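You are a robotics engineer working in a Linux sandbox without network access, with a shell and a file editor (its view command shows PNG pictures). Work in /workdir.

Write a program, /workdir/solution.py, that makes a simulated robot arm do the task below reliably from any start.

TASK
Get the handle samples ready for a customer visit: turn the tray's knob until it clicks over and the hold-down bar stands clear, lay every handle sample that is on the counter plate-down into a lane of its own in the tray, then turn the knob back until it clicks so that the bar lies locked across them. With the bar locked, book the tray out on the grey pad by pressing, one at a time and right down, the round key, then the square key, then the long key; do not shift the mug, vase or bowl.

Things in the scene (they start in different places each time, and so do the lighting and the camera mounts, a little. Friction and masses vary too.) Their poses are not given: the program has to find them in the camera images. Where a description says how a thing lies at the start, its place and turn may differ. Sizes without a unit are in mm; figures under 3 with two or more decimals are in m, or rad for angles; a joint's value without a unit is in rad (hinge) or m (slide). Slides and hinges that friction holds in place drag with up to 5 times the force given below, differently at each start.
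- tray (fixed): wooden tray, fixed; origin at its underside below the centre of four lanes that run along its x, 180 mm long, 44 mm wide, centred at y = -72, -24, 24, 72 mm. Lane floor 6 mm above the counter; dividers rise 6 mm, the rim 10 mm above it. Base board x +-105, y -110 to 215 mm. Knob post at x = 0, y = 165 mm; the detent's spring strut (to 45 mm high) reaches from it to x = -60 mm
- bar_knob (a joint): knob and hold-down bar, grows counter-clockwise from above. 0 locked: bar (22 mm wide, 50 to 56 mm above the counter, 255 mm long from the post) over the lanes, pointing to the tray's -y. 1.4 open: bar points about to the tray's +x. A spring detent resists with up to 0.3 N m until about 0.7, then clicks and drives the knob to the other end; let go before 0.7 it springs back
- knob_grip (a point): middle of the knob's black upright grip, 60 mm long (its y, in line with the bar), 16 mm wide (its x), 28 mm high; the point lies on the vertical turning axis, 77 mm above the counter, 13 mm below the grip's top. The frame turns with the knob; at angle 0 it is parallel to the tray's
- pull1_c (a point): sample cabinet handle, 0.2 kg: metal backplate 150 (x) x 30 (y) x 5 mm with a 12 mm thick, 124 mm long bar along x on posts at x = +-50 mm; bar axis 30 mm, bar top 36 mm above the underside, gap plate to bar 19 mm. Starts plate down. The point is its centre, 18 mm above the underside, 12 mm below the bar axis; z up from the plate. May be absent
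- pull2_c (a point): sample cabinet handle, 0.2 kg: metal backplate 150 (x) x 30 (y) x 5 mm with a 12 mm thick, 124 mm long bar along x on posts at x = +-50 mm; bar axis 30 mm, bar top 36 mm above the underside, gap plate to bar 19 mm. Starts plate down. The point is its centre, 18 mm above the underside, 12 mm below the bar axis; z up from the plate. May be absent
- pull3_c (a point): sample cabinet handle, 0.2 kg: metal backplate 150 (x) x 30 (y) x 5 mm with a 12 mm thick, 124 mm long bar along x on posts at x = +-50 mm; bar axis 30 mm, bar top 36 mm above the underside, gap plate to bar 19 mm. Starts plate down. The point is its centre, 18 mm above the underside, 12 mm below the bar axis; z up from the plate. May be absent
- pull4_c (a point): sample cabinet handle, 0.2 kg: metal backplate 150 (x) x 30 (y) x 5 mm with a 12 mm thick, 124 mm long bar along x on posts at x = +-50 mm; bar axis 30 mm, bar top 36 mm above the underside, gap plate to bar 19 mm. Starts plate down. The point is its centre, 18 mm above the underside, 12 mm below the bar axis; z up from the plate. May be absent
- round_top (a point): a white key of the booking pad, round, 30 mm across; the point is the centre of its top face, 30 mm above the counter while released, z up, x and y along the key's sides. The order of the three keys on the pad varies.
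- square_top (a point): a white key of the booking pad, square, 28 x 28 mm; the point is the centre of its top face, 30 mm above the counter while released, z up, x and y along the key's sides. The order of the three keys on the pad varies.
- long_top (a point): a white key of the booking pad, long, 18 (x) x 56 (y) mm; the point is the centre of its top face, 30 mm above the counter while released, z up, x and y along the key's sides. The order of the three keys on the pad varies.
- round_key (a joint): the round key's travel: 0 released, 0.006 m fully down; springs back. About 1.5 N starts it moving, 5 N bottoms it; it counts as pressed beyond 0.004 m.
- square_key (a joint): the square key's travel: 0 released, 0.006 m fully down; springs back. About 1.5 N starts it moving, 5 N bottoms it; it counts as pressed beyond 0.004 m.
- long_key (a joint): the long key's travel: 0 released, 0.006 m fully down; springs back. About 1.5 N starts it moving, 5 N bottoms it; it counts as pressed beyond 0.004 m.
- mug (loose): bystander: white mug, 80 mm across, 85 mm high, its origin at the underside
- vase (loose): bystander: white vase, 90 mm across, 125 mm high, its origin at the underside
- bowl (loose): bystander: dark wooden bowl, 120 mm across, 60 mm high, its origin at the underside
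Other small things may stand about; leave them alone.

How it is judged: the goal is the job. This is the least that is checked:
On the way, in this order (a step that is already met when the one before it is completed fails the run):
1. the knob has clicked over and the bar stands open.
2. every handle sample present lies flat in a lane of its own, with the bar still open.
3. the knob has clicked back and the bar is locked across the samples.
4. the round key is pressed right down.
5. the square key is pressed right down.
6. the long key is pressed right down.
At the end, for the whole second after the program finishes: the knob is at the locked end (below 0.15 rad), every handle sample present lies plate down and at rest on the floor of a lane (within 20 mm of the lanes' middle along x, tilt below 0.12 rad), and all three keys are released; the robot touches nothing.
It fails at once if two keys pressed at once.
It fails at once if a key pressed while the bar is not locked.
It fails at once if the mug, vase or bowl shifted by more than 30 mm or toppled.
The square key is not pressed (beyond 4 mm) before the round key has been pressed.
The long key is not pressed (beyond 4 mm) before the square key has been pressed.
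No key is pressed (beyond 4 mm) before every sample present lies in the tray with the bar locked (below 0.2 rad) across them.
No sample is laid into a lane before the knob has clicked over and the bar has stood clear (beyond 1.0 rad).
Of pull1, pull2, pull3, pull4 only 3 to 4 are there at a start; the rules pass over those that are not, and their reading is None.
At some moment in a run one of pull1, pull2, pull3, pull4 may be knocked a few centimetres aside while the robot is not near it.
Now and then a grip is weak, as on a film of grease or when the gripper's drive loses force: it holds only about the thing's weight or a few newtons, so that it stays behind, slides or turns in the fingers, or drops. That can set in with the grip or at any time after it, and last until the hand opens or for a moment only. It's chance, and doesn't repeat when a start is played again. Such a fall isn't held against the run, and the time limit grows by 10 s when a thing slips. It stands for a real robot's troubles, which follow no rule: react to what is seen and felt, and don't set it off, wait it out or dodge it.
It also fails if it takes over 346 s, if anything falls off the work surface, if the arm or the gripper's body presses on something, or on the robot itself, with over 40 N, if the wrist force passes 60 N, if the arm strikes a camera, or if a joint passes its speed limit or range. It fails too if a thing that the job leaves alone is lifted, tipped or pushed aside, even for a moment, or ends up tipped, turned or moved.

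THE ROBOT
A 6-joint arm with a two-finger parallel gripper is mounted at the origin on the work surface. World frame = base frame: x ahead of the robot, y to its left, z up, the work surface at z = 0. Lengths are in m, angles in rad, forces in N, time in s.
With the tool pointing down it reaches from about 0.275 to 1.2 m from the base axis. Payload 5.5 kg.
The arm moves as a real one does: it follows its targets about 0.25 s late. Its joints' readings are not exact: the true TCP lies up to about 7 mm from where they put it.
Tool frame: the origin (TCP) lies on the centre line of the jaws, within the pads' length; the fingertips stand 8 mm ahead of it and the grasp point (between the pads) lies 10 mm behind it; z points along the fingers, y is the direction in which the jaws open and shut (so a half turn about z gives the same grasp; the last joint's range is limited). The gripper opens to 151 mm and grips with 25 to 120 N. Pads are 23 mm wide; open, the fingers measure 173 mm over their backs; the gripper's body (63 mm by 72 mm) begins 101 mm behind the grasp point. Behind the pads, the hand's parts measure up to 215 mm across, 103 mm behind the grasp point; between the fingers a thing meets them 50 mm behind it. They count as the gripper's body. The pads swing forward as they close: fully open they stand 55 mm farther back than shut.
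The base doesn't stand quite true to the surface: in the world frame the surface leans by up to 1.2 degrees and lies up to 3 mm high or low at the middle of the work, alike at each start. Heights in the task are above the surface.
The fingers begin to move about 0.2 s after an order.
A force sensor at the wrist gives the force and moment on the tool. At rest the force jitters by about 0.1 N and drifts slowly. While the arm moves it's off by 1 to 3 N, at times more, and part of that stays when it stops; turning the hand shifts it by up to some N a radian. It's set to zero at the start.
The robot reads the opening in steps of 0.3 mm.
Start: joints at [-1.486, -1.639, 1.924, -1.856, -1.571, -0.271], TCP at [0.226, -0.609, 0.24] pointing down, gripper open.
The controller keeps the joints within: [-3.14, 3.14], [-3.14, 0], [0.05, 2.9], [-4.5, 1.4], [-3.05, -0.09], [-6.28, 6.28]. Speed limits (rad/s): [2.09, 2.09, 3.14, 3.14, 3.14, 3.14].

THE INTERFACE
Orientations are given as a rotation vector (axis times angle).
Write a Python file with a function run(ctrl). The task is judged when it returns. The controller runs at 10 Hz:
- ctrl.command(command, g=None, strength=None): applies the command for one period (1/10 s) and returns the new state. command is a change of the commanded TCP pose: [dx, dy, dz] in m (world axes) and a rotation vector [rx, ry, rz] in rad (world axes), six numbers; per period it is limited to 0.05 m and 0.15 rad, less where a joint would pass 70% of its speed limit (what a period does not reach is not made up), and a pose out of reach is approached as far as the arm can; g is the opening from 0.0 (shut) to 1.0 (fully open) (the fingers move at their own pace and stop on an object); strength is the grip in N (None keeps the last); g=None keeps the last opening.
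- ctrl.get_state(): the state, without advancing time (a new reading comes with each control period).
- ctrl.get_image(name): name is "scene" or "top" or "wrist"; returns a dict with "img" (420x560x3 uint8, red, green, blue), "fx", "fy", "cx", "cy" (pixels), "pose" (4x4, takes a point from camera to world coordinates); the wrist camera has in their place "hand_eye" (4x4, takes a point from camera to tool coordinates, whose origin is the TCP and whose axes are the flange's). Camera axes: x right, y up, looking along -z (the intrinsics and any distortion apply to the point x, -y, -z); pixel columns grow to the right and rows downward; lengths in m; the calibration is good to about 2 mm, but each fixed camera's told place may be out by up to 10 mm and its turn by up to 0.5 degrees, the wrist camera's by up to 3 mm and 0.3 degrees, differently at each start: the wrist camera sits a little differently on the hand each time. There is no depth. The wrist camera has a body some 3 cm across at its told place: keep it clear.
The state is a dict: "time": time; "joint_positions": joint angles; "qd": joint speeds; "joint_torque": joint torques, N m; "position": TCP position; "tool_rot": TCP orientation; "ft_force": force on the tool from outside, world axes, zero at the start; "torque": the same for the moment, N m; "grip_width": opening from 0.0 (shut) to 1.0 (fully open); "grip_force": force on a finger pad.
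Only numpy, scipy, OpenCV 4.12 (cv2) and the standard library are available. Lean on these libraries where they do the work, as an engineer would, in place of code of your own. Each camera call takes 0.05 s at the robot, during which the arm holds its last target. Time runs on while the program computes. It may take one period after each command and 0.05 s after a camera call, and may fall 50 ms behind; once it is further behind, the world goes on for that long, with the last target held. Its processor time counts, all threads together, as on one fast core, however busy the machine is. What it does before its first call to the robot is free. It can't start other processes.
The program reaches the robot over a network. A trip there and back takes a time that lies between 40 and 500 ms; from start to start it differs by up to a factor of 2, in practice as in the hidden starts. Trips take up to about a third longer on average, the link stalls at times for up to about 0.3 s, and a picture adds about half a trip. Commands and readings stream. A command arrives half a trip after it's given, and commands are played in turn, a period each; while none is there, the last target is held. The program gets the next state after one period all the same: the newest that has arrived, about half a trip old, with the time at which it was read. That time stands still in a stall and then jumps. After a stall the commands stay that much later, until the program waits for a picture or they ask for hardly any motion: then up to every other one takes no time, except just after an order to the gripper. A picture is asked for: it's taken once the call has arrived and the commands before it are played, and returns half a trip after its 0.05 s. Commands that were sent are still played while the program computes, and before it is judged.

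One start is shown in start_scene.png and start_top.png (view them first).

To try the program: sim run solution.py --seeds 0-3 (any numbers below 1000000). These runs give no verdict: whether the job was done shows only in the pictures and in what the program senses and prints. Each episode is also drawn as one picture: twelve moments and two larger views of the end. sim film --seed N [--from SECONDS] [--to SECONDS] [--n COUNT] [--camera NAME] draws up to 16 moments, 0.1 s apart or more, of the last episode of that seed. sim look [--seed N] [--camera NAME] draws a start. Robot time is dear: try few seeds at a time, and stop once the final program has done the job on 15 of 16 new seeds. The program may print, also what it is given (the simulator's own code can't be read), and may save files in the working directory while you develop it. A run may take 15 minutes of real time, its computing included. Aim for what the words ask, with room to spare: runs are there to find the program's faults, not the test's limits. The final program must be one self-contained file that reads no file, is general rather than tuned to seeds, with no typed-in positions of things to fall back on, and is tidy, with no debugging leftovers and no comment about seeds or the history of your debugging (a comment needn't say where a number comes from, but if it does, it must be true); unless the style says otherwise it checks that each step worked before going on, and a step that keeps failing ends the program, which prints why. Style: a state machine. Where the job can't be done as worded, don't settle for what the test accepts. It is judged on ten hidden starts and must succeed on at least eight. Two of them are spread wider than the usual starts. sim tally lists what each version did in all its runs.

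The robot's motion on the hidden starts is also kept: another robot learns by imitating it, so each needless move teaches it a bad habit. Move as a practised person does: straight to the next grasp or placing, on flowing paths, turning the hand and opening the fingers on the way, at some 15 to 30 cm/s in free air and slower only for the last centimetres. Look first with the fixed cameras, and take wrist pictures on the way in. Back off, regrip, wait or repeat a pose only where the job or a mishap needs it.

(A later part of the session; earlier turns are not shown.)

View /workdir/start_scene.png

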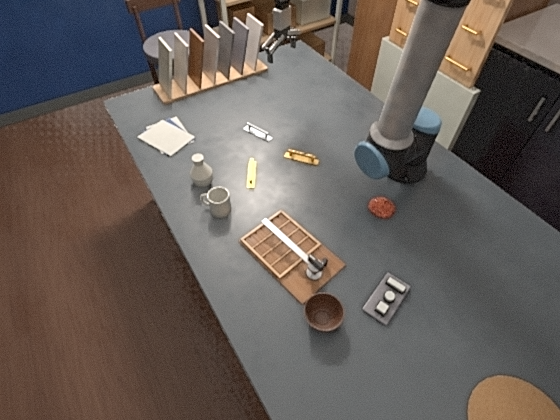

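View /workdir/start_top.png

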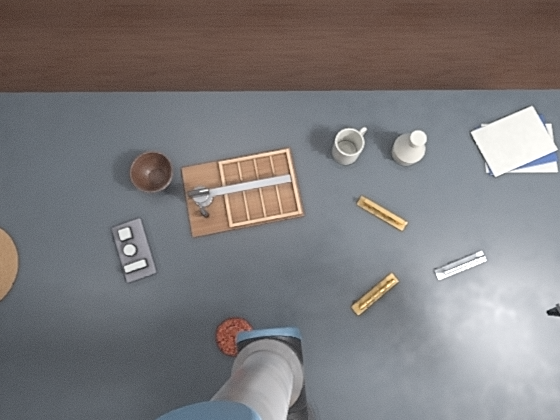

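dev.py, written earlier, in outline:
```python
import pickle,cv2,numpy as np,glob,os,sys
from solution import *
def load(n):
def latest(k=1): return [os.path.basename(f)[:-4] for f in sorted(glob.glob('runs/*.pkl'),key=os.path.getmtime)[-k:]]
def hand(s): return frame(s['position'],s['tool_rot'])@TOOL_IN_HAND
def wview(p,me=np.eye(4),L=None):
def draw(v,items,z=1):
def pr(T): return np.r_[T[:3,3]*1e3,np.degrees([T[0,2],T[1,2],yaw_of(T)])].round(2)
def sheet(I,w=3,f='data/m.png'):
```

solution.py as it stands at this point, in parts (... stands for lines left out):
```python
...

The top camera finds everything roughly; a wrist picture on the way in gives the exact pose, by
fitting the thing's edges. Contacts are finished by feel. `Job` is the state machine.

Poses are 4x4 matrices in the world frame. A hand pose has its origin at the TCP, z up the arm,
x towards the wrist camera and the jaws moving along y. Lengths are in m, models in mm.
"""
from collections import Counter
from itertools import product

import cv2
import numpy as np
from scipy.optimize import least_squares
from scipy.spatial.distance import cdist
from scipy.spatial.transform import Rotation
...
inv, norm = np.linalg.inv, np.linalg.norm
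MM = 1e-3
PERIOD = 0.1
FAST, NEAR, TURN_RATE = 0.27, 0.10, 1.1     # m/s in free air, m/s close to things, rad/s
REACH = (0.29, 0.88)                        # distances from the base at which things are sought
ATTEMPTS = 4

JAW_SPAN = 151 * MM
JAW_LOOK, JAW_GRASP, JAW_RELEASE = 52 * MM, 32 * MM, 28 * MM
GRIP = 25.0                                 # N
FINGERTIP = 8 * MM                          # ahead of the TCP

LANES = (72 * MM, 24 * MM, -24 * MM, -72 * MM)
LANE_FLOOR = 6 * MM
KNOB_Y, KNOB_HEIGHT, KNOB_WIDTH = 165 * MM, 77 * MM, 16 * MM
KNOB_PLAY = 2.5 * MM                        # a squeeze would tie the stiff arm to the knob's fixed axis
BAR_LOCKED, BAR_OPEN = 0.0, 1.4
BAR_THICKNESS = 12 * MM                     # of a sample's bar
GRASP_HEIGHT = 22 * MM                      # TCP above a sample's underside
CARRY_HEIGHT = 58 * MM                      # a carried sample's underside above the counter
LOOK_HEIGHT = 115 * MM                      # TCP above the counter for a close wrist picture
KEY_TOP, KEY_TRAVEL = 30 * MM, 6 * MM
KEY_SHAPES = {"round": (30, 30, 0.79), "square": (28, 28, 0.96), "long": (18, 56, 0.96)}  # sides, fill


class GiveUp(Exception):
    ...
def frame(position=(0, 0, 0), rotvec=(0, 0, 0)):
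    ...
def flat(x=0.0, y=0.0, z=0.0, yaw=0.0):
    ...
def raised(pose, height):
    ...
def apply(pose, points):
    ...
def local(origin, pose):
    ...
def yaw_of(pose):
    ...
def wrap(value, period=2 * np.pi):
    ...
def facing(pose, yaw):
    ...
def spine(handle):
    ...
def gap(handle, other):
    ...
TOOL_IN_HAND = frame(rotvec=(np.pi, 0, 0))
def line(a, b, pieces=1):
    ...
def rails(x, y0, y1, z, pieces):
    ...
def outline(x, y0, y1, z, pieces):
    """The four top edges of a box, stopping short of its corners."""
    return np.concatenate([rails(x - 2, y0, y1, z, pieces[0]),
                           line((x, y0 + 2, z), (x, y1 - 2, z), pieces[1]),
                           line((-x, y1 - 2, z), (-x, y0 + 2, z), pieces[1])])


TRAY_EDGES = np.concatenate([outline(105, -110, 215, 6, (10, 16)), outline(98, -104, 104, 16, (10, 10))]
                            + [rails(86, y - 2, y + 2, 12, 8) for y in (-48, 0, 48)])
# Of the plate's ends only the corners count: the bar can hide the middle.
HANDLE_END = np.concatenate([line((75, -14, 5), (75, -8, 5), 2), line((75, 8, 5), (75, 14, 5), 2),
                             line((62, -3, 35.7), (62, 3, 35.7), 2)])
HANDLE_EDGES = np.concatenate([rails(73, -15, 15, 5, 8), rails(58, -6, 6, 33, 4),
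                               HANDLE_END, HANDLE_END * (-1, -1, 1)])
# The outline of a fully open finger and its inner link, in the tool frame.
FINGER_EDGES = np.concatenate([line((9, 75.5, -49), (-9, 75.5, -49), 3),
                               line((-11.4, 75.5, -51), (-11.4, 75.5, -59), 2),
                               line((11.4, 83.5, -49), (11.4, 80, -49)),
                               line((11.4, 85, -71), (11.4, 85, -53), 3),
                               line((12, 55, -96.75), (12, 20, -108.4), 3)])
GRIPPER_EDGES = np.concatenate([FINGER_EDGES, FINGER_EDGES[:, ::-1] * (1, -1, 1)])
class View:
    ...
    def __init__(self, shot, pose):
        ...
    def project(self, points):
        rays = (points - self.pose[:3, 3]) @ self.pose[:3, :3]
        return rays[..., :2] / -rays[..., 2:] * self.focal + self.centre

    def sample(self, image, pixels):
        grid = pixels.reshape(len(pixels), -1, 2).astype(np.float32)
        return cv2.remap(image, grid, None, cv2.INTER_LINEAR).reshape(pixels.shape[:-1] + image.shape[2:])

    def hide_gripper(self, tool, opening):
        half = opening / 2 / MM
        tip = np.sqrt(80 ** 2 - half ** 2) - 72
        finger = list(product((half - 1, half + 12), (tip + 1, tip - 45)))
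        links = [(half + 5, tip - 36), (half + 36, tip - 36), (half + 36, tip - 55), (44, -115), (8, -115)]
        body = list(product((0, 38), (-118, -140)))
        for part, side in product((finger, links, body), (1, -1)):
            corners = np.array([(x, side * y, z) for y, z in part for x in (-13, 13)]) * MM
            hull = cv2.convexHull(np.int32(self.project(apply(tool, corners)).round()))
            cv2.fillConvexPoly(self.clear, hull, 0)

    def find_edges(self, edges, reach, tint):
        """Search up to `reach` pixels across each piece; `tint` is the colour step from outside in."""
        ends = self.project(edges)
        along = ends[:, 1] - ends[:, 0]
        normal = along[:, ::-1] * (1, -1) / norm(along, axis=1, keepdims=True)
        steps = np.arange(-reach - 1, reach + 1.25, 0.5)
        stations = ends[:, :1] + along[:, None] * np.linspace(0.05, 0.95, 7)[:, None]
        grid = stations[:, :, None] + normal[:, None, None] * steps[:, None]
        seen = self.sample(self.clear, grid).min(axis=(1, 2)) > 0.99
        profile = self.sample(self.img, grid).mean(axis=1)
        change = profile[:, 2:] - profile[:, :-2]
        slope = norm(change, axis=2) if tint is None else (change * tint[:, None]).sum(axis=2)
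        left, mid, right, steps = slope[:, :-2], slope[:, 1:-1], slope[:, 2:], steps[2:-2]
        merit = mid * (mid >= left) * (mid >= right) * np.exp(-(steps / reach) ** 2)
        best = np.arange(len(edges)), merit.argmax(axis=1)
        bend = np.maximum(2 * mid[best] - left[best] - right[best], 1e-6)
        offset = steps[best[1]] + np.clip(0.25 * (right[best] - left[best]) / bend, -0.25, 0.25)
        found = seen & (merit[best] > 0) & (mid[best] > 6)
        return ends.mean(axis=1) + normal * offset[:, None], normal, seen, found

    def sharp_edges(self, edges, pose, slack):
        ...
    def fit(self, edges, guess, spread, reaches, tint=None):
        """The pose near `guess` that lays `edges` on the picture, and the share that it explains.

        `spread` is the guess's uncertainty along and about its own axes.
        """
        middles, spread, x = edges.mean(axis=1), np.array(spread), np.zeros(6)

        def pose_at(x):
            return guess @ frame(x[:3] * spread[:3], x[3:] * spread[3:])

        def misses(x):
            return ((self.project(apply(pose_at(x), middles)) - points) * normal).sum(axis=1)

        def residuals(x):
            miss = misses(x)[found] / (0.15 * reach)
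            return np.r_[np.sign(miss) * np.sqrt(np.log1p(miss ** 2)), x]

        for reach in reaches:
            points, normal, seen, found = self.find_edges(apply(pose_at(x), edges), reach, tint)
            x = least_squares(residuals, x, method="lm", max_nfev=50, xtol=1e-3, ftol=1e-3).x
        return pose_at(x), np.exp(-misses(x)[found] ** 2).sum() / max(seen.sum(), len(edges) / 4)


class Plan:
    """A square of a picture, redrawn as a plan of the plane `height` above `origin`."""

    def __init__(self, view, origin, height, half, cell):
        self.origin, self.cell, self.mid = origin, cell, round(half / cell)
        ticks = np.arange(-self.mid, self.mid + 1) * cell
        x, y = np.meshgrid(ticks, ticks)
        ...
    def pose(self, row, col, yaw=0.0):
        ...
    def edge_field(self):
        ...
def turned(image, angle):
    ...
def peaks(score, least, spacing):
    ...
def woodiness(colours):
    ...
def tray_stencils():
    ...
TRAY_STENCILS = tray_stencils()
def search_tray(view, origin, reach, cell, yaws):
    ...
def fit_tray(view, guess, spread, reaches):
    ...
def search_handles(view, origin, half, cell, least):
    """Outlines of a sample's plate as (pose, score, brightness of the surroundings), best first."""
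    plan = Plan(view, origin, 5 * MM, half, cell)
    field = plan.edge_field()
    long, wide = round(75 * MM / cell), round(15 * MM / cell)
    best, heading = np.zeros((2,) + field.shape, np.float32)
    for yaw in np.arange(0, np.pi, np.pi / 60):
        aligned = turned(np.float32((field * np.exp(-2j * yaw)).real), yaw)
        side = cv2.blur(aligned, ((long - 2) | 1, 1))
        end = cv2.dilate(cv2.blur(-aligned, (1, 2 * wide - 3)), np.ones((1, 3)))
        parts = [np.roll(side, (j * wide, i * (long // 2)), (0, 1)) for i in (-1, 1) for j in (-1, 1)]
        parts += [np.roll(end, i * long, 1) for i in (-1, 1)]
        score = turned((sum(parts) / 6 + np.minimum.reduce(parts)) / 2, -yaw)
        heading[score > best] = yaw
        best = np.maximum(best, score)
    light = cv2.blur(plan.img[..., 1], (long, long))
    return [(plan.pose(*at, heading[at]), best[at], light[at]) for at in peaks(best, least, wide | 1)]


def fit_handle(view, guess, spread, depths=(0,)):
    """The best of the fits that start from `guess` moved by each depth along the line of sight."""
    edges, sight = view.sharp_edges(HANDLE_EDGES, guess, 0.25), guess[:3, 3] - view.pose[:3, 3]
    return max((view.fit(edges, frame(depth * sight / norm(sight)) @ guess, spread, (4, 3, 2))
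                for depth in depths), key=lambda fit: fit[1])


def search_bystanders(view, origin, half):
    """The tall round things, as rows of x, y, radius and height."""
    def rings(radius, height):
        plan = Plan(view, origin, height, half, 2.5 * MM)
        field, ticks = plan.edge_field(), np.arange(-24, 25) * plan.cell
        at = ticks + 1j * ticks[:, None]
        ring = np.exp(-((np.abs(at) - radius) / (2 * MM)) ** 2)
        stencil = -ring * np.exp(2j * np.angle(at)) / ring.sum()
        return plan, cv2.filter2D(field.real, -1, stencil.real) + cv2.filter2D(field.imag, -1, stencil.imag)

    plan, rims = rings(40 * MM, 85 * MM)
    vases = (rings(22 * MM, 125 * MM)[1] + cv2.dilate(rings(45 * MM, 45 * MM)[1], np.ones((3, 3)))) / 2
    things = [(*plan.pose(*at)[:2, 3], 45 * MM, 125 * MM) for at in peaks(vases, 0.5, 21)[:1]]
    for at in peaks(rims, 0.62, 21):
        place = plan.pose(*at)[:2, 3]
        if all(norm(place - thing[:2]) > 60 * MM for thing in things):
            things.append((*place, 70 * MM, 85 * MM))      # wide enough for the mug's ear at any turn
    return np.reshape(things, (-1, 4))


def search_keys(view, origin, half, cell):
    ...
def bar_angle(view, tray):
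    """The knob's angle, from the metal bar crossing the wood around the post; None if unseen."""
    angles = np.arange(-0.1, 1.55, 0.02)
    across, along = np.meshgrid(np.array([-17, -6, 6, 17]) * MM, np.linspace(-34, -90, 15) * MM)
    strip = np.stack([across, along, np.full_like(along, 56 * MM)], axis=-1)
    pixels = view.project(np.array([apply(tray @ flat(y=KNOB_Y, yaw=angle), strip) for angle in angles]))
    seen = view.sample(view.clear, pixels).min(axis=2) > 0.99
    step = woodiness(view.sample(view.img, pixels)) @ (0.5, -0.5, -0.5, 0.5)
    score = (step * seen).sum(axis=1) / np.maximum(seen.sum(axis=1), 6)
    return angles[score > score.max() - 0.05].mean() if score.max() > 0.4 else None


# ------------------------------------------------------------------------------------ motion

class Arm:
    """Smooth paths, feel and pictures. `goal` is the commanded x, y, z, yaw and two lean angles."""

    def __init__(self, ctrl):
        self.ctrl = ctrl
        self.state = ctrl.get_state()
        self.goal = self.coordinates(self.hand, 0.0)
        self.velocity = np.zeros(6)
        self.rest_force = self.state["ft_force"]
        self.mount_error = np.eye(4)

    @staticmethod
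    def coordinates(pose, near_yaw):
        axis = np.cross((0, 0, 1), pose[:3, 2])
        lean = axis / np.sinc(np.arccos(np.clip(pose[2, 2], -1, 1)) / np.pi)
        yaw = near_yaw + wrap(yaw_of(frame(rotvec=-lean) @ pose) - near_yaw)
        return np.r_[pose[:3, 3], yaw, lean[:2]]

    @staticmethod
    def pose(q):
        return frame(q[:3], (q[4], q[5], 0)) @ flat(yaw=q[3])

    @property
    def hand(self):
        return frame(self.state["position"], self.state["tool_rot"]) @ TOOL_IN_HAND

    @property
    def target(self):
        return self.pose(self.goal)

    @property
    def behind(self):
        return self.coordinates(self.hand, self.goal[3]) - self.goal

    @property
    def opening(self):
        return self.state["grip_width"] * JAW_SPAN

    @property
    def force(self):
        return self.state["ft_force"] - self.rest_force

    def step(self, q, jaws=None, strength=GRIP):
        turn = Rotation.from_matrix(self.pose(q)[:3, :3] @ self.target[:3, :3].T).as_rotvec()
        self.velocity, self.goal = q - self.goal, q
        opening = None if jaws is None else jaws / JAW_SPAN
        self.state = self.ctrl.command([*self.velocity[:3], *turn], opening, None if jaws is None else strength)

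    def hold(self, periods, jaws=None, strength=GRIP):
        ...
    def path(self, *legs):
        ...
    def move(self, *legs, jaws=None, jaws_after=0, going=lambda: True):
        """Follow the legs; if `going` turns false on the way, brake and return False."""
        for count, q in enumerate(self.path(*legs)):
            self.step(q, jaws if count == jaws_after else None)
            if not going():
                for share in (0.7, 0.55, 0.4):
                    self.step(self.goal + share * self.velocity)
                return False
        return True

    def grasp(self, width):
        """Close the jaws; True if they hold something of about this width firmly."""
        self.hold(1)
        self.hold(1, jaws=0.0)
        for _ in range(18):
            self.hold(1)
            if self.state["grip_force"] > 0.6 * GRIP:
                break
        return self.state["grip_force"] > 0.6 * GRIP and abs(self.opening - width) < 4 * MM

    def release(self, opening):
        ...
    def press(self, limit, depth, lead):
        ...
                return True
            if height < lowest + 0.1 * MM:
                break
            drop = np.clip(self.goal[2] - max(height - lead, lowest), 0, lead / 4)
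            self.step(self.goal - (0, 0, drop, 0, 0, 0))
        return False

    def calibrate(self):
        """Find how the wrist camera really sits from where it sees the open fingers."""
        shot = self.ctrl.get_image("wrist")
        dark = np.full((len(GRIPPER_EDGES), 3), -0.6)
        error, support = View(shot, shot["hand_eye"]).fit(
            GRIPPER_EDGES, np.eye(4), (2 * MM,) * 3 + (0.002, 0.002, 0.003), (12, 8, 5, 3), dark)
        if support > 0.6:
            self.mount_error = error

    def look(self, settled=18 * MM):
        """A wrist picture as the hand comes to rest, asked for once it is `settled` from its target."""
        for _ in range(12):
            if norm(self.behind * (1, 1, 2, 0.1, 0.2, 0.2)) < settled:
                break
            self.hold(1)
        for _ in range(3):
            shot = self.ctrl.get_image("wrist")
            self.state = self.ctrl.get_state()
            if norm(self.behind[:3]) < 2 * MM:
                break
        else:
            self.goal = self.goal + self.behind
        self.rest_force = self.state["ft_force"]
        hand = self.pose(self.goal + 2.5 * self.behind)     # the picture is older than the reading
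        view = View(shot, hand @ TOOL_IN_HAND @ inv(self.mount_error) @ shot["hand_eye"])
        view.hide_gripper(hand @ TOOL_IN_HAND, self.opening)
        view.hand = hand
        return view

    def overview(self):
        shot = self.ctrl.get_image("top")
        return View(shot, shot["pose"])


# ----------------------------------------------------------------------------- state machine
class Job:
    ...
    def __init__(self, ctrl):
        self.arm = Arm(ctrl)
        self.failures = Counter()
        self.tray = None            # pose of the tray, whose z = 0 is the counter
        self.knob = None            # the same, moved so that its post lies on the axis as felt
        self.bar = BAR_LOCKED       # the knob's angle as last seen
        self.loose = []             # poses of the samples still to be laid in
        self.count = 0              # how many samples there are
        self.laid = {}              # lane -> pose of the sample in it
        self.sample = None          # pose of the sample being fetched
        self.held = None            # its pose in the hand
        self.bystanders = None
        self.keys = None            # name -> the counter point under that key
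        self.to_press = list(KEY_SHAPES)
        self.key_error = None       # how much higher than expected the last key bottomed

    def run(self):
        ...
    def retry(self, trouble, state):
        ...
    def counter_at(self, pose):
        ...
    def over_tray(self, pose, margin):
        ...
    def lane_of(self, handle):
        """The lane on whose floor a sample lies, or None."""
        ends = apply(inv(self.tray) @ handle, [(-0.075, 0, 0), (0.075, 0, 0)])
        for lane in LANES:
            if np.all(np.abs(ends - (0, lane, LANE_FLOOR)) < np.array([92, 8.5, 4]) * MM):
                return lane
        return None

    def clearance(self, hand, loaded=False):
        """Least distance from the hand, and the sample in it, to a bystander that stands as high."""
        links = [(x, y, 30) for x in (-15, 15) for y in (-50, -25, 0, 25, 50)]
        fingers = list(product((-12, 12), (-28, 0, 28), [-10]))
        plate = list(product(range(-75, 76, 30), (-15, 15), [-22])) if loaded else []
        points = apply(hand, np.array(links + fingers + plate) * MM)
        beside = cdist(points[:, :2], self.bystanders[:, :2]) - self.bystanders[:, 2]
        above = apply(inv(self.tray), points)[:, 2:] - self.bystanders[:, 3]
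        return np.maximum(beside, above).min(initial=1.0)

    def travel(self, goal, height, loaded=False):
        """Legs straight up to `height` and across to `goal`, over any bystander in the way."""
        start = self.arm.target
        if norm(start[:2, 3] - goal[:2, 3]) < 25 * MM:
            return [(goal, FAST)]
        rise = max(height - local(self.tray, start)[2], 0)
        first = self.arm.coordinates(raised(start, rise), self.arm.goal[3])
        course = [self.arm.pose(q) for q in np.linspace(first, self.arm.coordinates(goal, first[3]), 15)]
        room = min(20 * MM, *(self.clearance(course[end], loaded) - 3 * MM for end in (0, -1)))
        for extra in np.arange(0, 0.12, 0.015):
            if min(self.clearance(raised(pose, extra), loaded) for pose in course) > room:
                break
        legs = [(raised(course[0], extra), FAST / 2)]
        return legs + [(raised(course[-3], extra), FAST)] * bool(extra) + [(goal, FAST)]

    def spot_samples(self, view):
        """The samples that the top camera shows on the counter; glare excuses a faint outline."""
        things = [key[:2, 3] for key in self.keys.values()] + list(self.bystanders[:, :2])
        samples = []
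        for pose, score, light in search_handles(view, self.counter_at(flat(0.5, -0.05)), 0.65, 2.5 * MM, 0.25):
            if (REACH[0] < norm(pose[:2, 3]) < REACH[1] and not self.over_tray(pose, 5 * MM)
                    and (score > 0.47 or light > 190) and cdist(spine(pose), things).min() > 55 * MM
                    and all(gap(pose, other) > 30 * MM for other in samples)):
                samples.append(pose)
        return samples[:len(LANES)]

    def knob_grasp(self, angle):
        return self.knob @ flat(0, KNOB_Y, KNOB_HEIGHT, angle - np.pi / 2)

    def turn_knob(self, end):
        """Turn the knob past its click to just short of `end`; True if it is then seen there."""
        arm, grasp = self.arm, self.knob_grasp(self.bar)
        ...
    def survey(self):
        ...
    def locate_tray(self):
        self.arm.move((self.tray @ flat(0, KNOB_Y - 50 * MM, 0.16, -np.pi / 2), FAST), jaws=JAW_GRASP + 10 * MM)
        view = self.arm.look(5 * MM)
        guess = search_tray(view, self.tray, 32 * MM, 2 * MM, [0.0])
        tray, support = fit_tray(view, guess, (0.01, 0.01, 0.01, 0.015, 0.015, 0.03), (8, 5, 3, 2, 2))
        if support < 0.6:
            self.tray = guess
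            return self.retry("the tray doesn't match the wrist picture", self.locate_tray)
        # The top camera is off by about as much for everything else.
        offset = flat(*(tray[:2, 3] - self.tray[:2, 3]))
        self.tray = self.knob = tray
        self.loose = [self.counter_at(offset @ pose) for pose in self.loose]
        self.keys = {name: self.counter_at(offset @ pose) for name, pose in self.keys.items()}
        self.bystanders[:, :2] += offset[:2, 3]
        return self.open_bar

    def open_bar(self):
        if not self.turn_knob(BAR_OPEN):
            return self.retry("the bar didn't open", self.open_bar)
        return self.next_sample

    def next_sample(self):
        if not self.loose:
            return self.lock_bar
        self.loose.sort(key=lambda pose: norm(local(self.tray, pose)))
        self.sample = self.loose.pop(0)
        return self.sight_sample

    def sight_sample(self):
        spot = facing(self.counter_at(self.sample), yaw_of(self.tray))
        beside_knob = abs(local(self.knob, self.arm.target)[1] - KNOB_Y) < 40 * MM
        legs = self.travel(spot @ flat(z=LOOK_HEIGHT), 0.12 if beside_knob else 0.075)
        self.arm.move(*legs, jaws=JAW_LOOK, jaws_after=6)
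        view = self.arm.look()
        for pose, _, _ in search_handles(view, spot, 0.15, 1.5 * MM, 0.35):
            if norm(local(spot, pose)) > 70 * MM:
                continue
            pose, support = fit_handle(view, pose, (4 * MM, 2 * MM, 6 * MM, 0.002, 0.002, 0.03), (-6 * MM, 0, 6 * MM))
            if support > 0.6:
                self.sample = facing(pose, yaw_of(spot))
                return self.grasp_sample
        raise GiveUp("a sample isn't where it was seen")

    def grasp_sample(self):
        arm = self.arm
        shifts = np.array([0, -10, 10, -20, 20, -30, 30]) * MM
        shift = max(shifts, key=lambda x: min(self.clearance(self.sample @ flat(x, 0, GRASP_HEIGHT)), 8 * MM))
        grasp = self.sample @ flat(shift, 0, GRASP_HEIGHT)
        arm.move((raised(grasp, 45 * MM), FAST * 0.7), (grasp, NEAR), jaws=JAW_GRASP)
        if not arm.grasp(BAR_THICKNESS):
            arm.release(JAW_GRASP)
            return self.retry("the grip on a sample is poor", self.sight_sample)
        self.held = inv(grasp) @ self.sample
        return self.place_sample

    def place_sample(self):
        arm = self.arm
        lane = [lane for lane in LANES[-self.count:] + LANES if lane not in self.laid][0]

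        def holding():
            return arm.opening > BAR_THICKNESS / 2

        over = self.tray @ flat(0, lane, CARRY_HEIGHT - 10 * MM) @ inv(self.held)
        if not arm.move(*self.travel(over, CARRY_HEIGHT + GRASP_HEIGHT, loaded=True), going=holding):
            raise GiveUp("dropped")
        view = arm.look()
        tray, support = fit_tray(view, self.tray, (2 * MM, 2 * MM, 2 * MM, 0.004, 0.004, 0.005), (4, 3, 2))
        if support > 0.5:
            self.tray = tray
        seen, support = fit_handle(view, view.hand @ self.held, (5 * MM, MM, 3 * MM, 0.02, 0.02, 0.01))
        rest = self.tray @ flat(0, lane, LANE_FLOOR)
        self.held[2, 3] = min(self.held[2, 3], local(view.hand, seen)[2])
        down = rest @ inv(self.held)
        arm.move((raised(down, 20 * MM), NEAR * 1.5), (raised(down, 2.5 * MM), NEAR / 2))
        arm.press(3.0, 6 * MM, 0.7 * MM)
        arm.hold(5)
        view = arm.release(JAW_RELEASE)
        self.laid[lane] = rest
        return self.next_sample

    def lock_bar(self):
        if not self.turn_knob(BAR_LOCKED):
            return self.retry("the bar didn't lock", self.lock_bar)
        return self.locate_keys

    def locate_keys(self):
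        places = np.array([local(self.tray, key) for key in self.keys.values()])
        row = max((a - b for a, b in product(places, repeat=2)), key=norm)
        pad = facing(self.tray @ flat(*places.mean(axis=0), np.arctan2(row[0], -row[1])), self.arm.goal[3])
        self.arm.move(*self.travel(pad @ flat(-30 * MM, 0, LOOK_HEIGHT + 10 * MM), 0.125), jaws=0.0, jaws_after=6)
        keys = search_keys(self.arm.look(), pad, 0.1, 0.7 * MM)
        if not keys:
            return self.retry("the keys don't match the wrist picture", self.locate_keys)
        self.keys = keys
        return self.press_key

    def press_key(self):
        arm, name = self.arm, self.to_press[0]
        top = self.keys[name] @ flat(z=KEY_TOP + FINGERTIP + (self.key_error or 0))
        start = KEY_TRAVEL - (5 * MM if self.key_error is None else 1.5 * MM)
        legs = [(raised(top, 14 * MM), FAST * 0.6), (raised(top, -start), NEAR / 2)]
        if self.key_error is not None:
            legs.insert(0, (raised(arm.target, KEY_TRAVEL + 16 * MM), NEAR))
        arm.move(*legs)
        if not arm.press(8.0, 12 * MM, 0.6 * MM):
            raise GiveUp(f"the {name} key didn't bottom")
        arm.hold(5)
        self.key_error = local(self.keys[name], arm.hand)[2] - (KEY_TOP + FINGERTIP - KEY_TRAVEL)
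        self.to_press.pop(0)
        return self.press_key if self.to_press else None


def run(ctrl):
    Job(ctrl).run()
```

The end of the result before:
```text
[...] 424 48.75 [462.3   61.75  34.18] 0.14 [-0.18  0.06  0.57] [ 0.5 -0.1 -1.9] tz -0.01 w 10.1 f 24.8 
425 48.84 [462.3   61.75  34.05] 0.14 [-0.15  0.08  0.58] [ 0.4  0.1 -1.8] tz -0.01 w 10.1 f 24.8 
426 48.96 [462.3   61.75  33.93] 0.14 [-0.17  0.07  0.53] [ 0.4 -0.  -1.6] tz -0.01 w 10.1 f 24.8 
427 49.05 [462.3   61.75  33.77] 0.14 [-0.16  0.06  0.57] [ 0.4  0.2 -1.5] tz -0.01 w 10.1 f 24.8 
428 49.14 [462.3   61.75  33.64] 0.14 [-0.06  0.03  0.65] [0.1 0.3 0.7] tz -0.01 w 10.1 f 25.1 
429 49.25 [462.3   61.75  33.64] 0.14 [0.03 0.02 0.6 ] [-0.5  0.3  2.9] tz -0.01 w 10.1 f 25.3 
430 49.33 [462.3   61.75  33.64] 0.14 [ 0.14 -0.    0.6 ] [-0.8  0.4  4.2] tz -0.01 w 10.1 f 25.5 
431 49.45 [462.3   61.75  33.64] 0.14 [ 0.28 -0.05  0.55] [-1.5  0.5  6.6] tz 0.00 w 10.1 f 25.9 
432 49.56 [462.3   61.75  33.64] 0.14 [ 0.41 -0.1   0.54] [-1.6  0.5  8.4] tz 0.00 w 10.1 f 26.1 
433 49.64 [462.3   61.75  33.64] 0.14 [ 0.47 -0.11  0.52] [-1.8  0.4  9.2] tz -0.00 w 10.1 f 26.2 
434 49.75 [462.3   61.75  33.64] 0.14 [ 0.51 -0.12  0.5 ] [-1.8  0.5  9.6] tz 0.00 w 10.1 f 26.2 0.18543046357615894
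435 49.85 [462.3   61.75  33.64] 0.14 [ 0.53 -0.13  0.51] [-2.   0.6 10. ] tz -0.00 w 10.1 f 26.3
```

```bash
cd /workdir; python3 - <<'E'
s=open('solution.py').read()
def rep(a,b,n=1):
    global s
    assert s.count(a)>=1,a
    s=s.replace(a,b)
rep("from collections import Counter\n","from collections import Counter, deque\n")
rep("GRIP = 25.0 ","GRIP = 30.0 ")
rep("52 * MM, 32 * MM, 28 * MM","52 * MM, 31 * MM, 28 * MM")
rep("GRASP_HEIGHT = 22 * MM","GRASP_HEIGHT = 26 * MM")
rep("rails(73, -15, 15, 5, 8)","rails(73, -14.7, 14.7, 5, 8)")
rep("""        found = seen & (merit[best] > 0) & (mid[best] > 6)
        return ends.mean(axis=1) + normal * offset[:, None], normal, seen, found""",
"""        strength = seen * (merit[best] > 0) * np.clip((mid[best] - 4) / 14, 0, 1)
        return ends.mean(axis=1) + normal * offset[:, None], normal, seen, strength""")
rep("""            miss = misses(x)[found] / (0.15 * reach)
            return np.r_[np.sign(miss) * np.sqrt(np.log1p(miss ** 2)), x]""","""            miss = misses(x) / (0.15 * reach)
            return np.r_[np.sign(miss) * np.sqrt(strength * np.log1p(miss ** 2)), x]""")
rep("points, normal, seen, found = self","points, normal, seen, strength = self")
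rep("np.exp(-misses(x)[found] ** 2).sum() / max","strength @ np.exp(-misses(x) ** 2) / max")
a=s.index("    def hide_gripper"); b=s.index("    def find_edges")
s=s[:a]+s[b:]
rep('''class Plan:''','''class WristView(View):
    """A wrist picture taken from `hand`, with the gripper masked out."""

    def __init__(self, shot, hand, mount_error, opening):
        tool = hand @ TOOL_IN_HAND
        super().__init__(shot, tool @ inv(mount_error) @ shot["hand_eye"])
        self.hand = hand
        half = opening / 2 / MM
        tip = np.sqrt(80 ** 2 - half ** 2) - 72         # the fingers swing on links of about 80 mm
        finger = list(product((half - 1, half + 12), (tip + 1, tip - 45)))
        links = [(half + 5, tip - 36), (half + 36, tip - 36), (half + 36, tip - 55), (44, -115), (8, -115)]
        body = list(product((0, 38), (-118, -140)))
        for part, side in product((finger, links, body), (1, -1)):
            corners = np.array([(x, side * y, z) for y, z in part for x in (-13, 13)]) * MM
            hull = cv2.convexHull(np.int32(self.project(apply(tool, corners)).round()))
            cv2.fillConvexPoly(self.clear, hull, 0)


class Plan:''')
rep("""        aligned = turned(np.float32((field * np.exp(-2j * yaw)).real), yaw)
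        side = cv2.blur(aligned, ((long - 2) | 1, 1))
        end = cv2.dilate(cv2.blur(-aligned, (1, 2 * wide - 3)), np.ones((1, 3)))
""","""        aligned = np.float32((field * np.exp(-2j * yaw)).real)
        side = cv2.blur(turned(hidden + aligned, yaw), ((long - 2) | 1, 1))
        end = cv2.dilate(cv2.blur(turned(hidden - aligned, yaw), (1, 2 * wide - 3)), np.ones((1, 3)))
""")
rep("""    field = plan.edge_field()
    long, wide""","""    field, hidden = plan.edge_field(), np.float32(0.2) * ~plan.clear
    long, wide""")
rep('''def fit_handle(view, guess, spread, depths=(0,)):
    """The best of the fits that start from `guess` moved by each depth along the line of sight."""
    edges, sight = view.sharp_edges(HANDLE_EDGES, guess, 0.25), guess[:3, 3] - view.pose[:3, 3]
    return max((view.fit(edges, frame(depth * sight / norm(sight)) @ guess, spread, (4, 3, 2))
                for depth in depths), key=lambda fit: fit[1])
''','''def fit_handle(view, guesses, spread):
    """The best of the fits that start from the guesses."""
    return max((view.fit(HANDLE_EDGES, guess, spread, (4, 3, 2)) for guess in guesses), key=lambda fit: fit[1])


def nearer(view, pose, distance):
    """`pose` moved along the line of sight towards the camera."""
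    sight = view.pose[:3, 3] - pose[:3, 3]
    return frame(distance * sight / norm(sight)) @ pose
''')
# ---- arm
a=s.index("    def grasp(self"); b=s.index("    def calibrate")
s=s[:a]+'''    def grasp(self):
        """Close the jaws and wait until they squeeze or have stood still for a while."""
        self.hold(1)
        before = self.opening
        self.hold(1, jaws=0.0)
        still = 0
        for _ in range(20):
            last = self.opening
            self.hold(1)
            still = still + 1 if last - MM < self.opening < before - 3 * MM else 0
            if self.squeezing or still > 3:
                break

    def release(self, opening):
        """Open the jaws; returns the wrist picture taken meanwhile."""
        self.hold(3, jaws=opening)
        view = self.look()
        for _ in range(10):
            if self.opening > opening - 6 * MM:
                break
            self.hold(1)
        return view

    def press(self, limit, depth, lead):
        """Creep down until the force passes `limit`, or by `depth` at most; True on contact.

        The arm is stiff and its readings come late, so the target never runs more than
        `lead(force)` ahead of the last height read.
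        """
        lowest = self.goal[2] - depth
        for _ in range(300):
            force = self.force[2]
            height, ahead = self.state["position"][2] - GIVE * max(force, 0), lead(force)
            creeping = height < self.goal[2] + ahead + MM
            if force > (limit if creeping else limit + 6):
                return True
            if height < lowest + 0.3 * MM:
                break
            drop = np.clip(self.goal[2] - max(height - ahead, lowest), 0, ahead / 4)
            self.step(self.goal - (0, 0, drop, 0, 0, 0))
        return False

'''+s[b:]
rep("FINGERTIP = 8 * MM ","GIVE = 0.09 * MM                            # the arm yields about this much per N\nFINGERTIP = 8 * MM ")
rep('''    @property
    def force(self):''','''    @property
    def squeezing(self):
        return self.state["grip_force"] > 0.6 * GRIP

    @property
    def force(self):''')
rep("        self.mount_error = np.eye(4)\n","        self.trail = deque(maxlen=80)       # recent heights with their upward forces\n        self.mount_error = np.eye(4)\n")
rep("None if jaws is None else strength)\n","None if jaws is None else strength)\n        self.trail.append((self.state[\"position\"][2], self.force[2]))\n")
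a=s.index("        view = View(shot, hand @ TOOL_IN_HAND @ inv"); b=s.index("    def overview")
s=s[:a]+"        return WristView(shot, hand, self.mount_error, self.opening)\n\n"+s[b:]
rep("things = [(*plan.pose(*at)[:2, 3], 45 * MM, 125 * MM)","things = [(*plan.pose(*at)[:2, 3], 50 * MM, 125 * MM)")
rep("(*place, 70 * MM, 85 * MM)","(*place, 75 * MM, 85 * MM)")
# ---- job
a=s.index("    def clearance(self"); b=s.index("    def spot_samples")
s=s[:a]+'''    def clearance(self, hand, loaded=False):
        """Least distance from the hand, and the sample in it, to a bystander, the knob or its bar."""
        links = [(x, y, 26) for x in (-15, 15) for y in (-50, -25, 0, 25, 50)]
        fingers = list(product((-12, 12), (-28, 0, 28), [-8]))
        plate = list(product(range(-75, 76, 30), (-15, 15), [-26])) if loaded else []
        points = apply(hand, np.array(links + fingers + plate) * MM)
        bar = apply(self.tray @ flat(y=KNOB_Y, yaw=self.bar), np.linspace((0, 0, 0), (0, -0.25, 0), 11))
        sizes = np.array([(31, 90)] + [(16, 56)] * 10) * MM
        things = np.vstack([self.bystanders, np.c_[bar[:, :2], sizes]])
        beside = cdist(points[:, :2], things[:, :2]) - things[:, 2]
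        above = apply(inv(self.tray), points)[:, 2:] - things[:, 3]
        return np.maximum(beside, above).min()

    def travel(self, goal, rise, loaded=False):
        """Legs straight up by `rise` and across to `goal`, over anything tall in the way."""
        start = self.arm.target
        if norm(start[:2, 3] - goal[:2, 3]) < 20 * MM:
            return [(goal, FAST * 0.7)]
        first = self.arm.coordinates(raised(start, rise), self.arm.goal[3])
        course = [self.arm.pose(q) for q in np.linspace(first, self.arm.coordinates(goal, first[3]), 15)]
        room = min(10 * MM, *(self.clearance(course[end], loaded) - 3 * MM for end in (0, -1)))
        for extra in np.arange(0, 0.12, 0.015):
            if min(self.clearance(raised(pose, extra), loaded) for pose in course) > room:
                break
        legs = [(raised(course[0], extra), FAST / 2)]
        if extra:
            legs.append((raised(course[-2], extra), FAST))
        return legs + [(goal, FAST)]

    @property
    def climb(self):
        """How far the empty hand must rise before it may move sideways."""
        height = local(self.tray, self.arm.target)[2]
        return 42 * MM if height < KNOB_HEIGHT + 10 * MM else 0.0

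'''+s[b:]
a=s.index("    def knob_grasp"); b=s.index("    # States")
s=s[:a]+'''    def pick_out(self, view, around, reach, cell):
        """The sample in a wrist picture, within `reach` of `around`, that isn't one of the others."""
        others, found = self.loose + list(self.laid.values()), []
        for guess, _, _ in search_handles(view, around, reach + 85 * MM, cell, 0.3)[:10]:
            distance = norm(local(around, guess))
            if distance > reach or any(norm(local(other, guess)[:2]) < min(distance, 25 * MM) for other in others):
                continue
            if self.disturbed or self.over_tray(guess, 0):      # it may lie on something, and askew
                depths, tilt = (-8, 0, 8, 16, 26), 0.06
            else:
                depths, tilt = (-9, -3, 3), 0.002
            found.append(fit_handle(view, [nearer(view, guess, depth * MM) for depth in depths],
                                    (4 * MM, 2 * MM, 6 * MM, tilt, tilt, 0.03)))
            if found[-1][1] > 0.7:
                break
        pose, support = max(found, key=lambda fit: fit[1], default=(None, 0))
        return pose if support > 0.5 else None

    def seen_in_hand(self, view):
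        """The held sample's pose in the hand, or None; it may have slid or turned in the pads."""
        spread = (4 * MM, MM, 2 * MM, 0.02, 0.02, 0.01)
        pose, support = fit_handle(view, [view.hand @ self.held], spread)
        if support < 0.72:
            axis = flat(z=30 * MM - GRASP_HEIGHT)
            slips = [flat(z=-sink * MM) @ axis @ frame(rotvec=(0, pitch, 0)) @ inv(axis)
                     for sink in (0, 5, 10) for pitch in np.linspace(-0.48, 0.48, 13)]
            pose, support = fit_handle(view, [view.hand @ slip @ self.held for slip in slips], spread)
        return inv(view.hand) @ pose if support > 0.55 else None

    def knob_grasp(self, angle):
        return self.tray @ flat(0, KNOB_Y, KNOB_HEIGHT, angle - np.pi / 2)

    def turn_knob(self, end):
        """Turn the knob past its click to just short of `end`; True if the bar is then seen there."""
        arm, grasp = self.arm, self.knob_grasp(self.bar)
        legs = self.travel(raised(grasp, 46 * MM), self.climb)
        arm.move(*legs, (grasp, NEAR), jaws=JAW_KNOB, jaws_after=5)
        arm.hold(4, jaws=KNOB_WIDTH + KNOB_PLAY, strength=2 * GRIP)
        shift = np.zeros(6)         # the hand yields sideways to the knob's axis
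        for q in arm.path((self.knob_grasp(end + 0.08 * np.sign(self.bar - end)), NEAR)):
            shift[:2] += (arm.force[:2] - np.clip(arm.force[:2], -3, 3)) * 0.008 * MM
            arm.step(q + shift)
        arm.hold(1)
        angle = bar_angle(arm.release(max(JAW_KNOB, arm.opening + 15 * MM)), self.tray)
        if angle is None or abs(angle - end) > 0.1:
            arm.move((raised(arm.target, 0.1), FAST / 2))
            angle = bar_angle(arm.look(), self.tray)
        if angle is None:
            raise GiveUp("the hold-down bar can't be seen")
        self.bar = end if abs(angle - end) < 0.1 else float(np.clip(angle, BAR_LOCKED, BAR_OPEN))
        return self.bar == end

    def holding(self):
        return self.arm.opening > BAR_THICKNESS / 2

'''+s[b:]
rep("JAW_LOOK, JAW_GRASP, JAW_RELEASE = 52 * MM, 31 * MM, 28 * MM","JAW_LOOK, JAW_KNOB, JAW_GRASP, JAW_RELEASE = 52 * MM, 42 * MM, 31 * MM, 28 * MM")
rep("jaws=JAW_GRASP + 10 * MM)","jaws=JAW_KNOB)")
rep("        self.knob = None            # the same, moved so that its post lies on the axis as felt\n","")
rep("self.tray = self.knob = tray","self.tray = tray")
rep("        self.held = None  ","        self.disturbed = False      # whether it has been dropped or badly laid\n        self.lane = None            # the lane it is meant for\n        self.held = None  ")
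a=s.index("    def next_sample"); b=s.index("    def lock_bar")
s=s[:a]+'''    def next_sample(self):
        if not self.loose:
            return self.lock_bar if len(self.laid) >= 3 else self.recount
        self.loose.sort(key=lambda pose: norm(local(self.tray, pose)))
        self.sample, self.disturbed = self.loose.pop(0), False
        return self.sight_sample

    def sight_sample(self):
        spot = facing(self.counter_at(self.sample), yaw_of(self.tray))
        self.arm.move(*self.travel(spot @ flat(z=LOOK_HEIGHT), self.climb), jaws=JAW_LOOK, jaws_after=6)
        pose = self.pick_out(self.arm.look(), spot, 65 * MM, 1.5 * MM)
        if pose is None:
            return self.retry("a sample isn't where it was", self.seek_sample)
        self.sample = facing(pose, yaw_of(spot))
        lane = self.lane_of(pose)
        if lane is not None:
            self.laid[lane] = pose
            return self.next_sample
        if np.abs(local(spot, self.sample @ flat(-75 * MM))[:2]).max(initial=0) > 0 and \\
                abs(local(spot, self.sample @ flat(-75 * MM))[1]) > 22 * MM:
            return self.retry("a sample has moved and is partly behind the fingers", self.sight_sample)
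        return self.grasp_sample

    def seek_sample(self):
        spot = self.counter_at(self.sample)
        spot = spot @ flat(yaw=self.arm.goal[3] - yaw_of(spot))
        self.arm.move(*self.travel(spot @ flat(20 * MM, 0, 0.24), self.climb), jaws=JAW_SPAN, jaws_after=4)
        pose = self.pick_out(self.arm.look(), spot, 0.18, 2 * MM)
        if pose is not None:
            self.sample = pose
            return self.sight_sample
        if self.disturbed:
            raise GiveUp("a dropped sample can't be found lying plate down")
        return self.next_sample

    def recount(self):
        self.loose = self.spot_samples(self.arm.overview())
        return self.retry("fewer than three samples were found", self.next_sample)

    def grasp_sample(self):
        shifts = np.array([0, -10, 10, -20, 20, -30, 30]) * MM
        shift = max(shifts, key=lambda x: min(self.clearance(self.sample @ flat(x, 0, GRASP_HEIGHT)), 2 * MM))
        self.held = flat(-shift, 0, -GRASP_HEIGHT)
        grasp = self.sample @ inv(self.held)
        self.arm.move((grasp @ flat(z=42 * MM), FAST * 0.7), (grasp, NEAR), jaws=JAW_GRASP)
        return self.close_on_sample

    def close_on_sample(self):
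        self.arm.grasp()
        on_bar, firm = abs(self.arm.opening - BAR_THICKNESS) < 4 * MM, self.arm.squeezing
        if on_bar and firm:
            return self.carry_sample
        self.arm.release(max(JAW_GRASP, self.arm.opening + 10 * MM))
        if on_bar:
            return self.retry("the grip is weak", self.close_on_sample)
        self.disturbed = True
        return self.retry("the fingers missed a sample's bar", self.sight_sample)

    def carry_sample(self):
        arm = self.arm
        self.lane = next(lane for lane in LANES[-self.count:] + LANES if lane not in self.laid)
        over = self.tray @ flat(0, self.lane, CARRY_HEIGHT - 8 * MM) @ inv(self.held)
        if not arm.move(*self.travel(over, CARRY_HEIGHT, loaded=True), going=self.holding):
            return self.lost_sample
        view = arm.look()
        if not self.holding():
            return self.lost_sample
        tray, support = fit_tray(view, self.tray, (2 * MM, 2 * MM, 2 * MM, 0.004, 0.004, 0.005), (4, 3, 2))
        if support > 0.5:
            self.tray = tray
        for lane, pose in list(self.laid.items()):
            if fit_handle(view, [pose], (2 * MM, 2 * MM, 2 * MM, 0.01, 0.01, 0.02))[1] < 0.0:
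                print("a sample has left its lane")
                self.loose.append(self.laid.pop(lane))
        seen = self.seen_in_hand(view)
        if seen is None:
            self.margin = 35 * MM
        else:
            moved = norm(apply(seen, PLATE_ENDS) - apply(self.held, PLATE_ENDS), axis=1).max()
            self.held, self.margin = seen, 2.5 * MM + min(moved / 2, 4 * MM)
        return self.lay_sample

    def lay_sample(self):
        arm, rest = self.arm, self.tray @ flat(0, self.lane, LANE_FLOOR)
        down = rest @ inv(self.held)
        legs = (raised(down, self.margin + 14 * MM), NEAR * 1.5), (raised(down, self.margin), NEAR * 0.6)
        if not arm.move(*legs, going=self.holding):
            return self.lost_sample
        arm.press(1.8, self.margin + 5 * MM, lambda force: 1.4 * MM)
        pose, support = fit_handle(arm.release(JAW_RELEASE), [rest], (4 * MM, 3 * MM, MM, 0.01, 0.01, 0.03))
        if support > 0.5 and self.lane_of(pose) == self.lane:
            self.laid[self.lane] = pose
            return self.next_sample
        self.sample, self.disturbed = rest, True
        return self.retry("a sample doesn't seem to lie flat in its lane", self.sight_sample)

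    def lost_sample(self):
        self.sample, self.disturbed = self.arm.slipped_at @ self.held, True
        self.arm.hold(1, jaws=JAW_LOOK)
        return self.retry("a sample slipped out of the fingers", self.sight_sample)

'''+s[b:]
rep("""        if np.abs(local(spot, self.sample @ flat(-75 * MM))[:2]).max(initial=0) > 0 and \\
                abs(local(spot, self.sample @ flat(-75 * MM))[1]) > 22 * MM:""","""        far_end, near_end = apply(inv(spot) @ self.sample, PLATE_ENDS)
        if abs(far_end[1]) > 22 * MM or near_end[0] > 115 * MM:""")
rep("apply(inv(self.tray) @ handle, [(-0.075, 0, 0), (0.075, 0, 0)])","apply(inv(self.tray) @ handle, PLATE_ENDS)")
rep("GRASP_HEIGHT = 26","PLATE_ENDS = np.array([(-75, 0, 0), (75, 0, 0)]) * MM\nGRASP_HEIGHT = 26")
rep("        self.bystanders = None\n","        self.margin = None          # how far above the lane's floor the slow touch-down starts\n        self.bystanders = None\n")
rep("""            if not going():
""","""            if not going():
                self.slipped_at = self.hand
""")
rep("self.travel(pad @ flat(-30 * MM, 0, LOOK_HEIGHT + 10 * MM), 0.125)","self.travel(pad @ flat(-20 * MM, 0, LOOK_HEIGHT + 10 * MM), self.climb)")
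a=s.index("    def press_key"); b=s.index("def run(ctrl)")
s=s[:a]+'''    def press_key(self):
        arm, name = self.arm, self.to_press[0]
        bottom = self.keys[name] @ flat(z=KEY_TOP - KEY_TRAVEL + FINGERTIP + (self.key_error or 0))
        legs = [(raised(bottom, 22 * MM), FAST * 0.6),
                (raised(bottom, 7 * MM if self.key_error is None else 2.5 * MM), NEAR * 0.6)]
        if self.key_error is not None:
            legs.insert(0, (raised(arm.target, 22 * MM), NEAR))
        arm.move(*legs)
        # The spring's force tells roughly how much travel is left.
        stopped = arm.press(7.5, 16 * MM, lambda force: np.clip(1.3 * (4.5 - force), 0.7, 3.5) * MM)
        heights, forces = np.transpose(arm.trail)
        on_spring = forces[np.abs(heights - heights[-1] - 1.8 * MM) < 1.2 * MM]
        if not (stopped and len(on_spring) and on_spring.max() > 2):
            arm.move((raised(arm.target, 30 * MM), NEAR))
            self.key_error = None
            return self.retry(f"the {name} key didn't go right down", self.locate_keys)
        self.key_error = local(self.keys[name], arm.hand)[2] - (KEY_TOP - KEY_TRAVEL + FINGERTIP) - GIVE * 5
        self.to_press.pop(0)
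        return self.press_key if self.to_press else None


'''+s[b:]
open('solution.py','w').write(s)
s=open('dev.py').read()
a=s.index("    tool=H@"); b=s.index("def draw")
s=s[:a]+"    return WristView(p,H,me,s['grip_width']*JAW_SPAN)\n"+s[b:]
open('dev.py','w').write(s)
E
sed -i 's/        self.trail = deque/        self.slipped_at = None\n        self.trail = deque/' solution.py
python3 - <<'E'
from dev import *
import time
L,P,E=load(latest()[0]); me=E[-1][4]
j=Job.__new__(Job)
for e in E:
    vars(j).update(e[3]); j.disturbed=False
    if e[0]=='sight_sample':
        p=[p for p in P if p['i']>e[1]][0]; v=wview(p,me,L); t=time.time()
        h=j.pick_out(v,facing(j.counter_at(j.sample),0),.065,.0015); print(pr(h),round(time.time()-t,3),fit_handle(v,[h],[.001]*6)[1])
    if e[0]=='place_sample':
        p=[p for p in P if p['i']>e[1]]; v=wview(p[0],me,L); t=time.time()
        h=j.seen_in_hand(v); print('  hand',pr(h),round(time.time()-t,3),fit_handle(v,[v.hand@h],[.001]*6)[1],[round(fit_handle(v,[q],(.002,.002,.002,.01,.01,.02))[1],2) for q in j.laid.values()], 'empty',[round(fit_handle(v,[j.tray@flat(0,l,.006)],(.002,.002,.002,.01,.01,.02))[1],2) for l in LANES[len(j.laid)+1:]])
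        v=wview(p[1],me,L); h,s=fit_handle(v,[j.tray@flat(0,LANES[len(j.laid)],.006)],(.004,.003,.001,.01,.01,.03)); print('  rel',pr(inv(j.tray)@h),s)
E
```

```text
[667.56 -96.13   4.08  -0.14  -0.08  22.41] 0.076 0.879221289756165
  hand [ 28.62   0.56 -24.45   0.01   0.59  -0.4 ] 0.006 0.756084686658744 [] empty [np.float64(0.08), np.float64(0.49), np.float64(0.44)]
  rel [ 0.55 71.98  5.25  1.39 -0.2   0.3 ] 0.59013388980512
[ 488.69 -198.96    3.45   -0.31   -0.55  -18.22] 0.078 0.8800815779083968
  hand [ 10.85   0.59 -28.02 -17.59   0.23  -0.36] 0.25 0.6729565103496805 [np.float64(0.87)] empty [np.float64(0.21), np.float64(0.57)]
  rel [-0.06 24.8   5.52  0.04 -0.5  -0.21] 0.5308920190685198
[ 558.39 -334.28    2.95   -0.15   -0.5  -152.62] 0.075 0.9113424030535747
  hand [  0.52   0.71 -21.44  -0.57  -0.72  -0.23] 0.005 0.8587886419708916 [np.float64(0.56), np.float64(0.75)] empty [np.float64(0.38)]
  rel [  1.01 -25.2    5.58  -0.31  -0.46  -0.24] 0.7907858287967598
[ 483.98 -443.54    1.51   -0.14   -0.56   19.76] 0.078 0.8961329807826862
  hand [  3.67   0.45 -15.31  -0.36  -0.27  -0.12] 0.009 0.820348517051066 [np.float64(0.36), np.float64(0.41), np.float64(0.87)] empty []
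  rel [ -0.2  -70.72   5.66  -0.37  -0.19  -0.39] 0.48382951221254794
```

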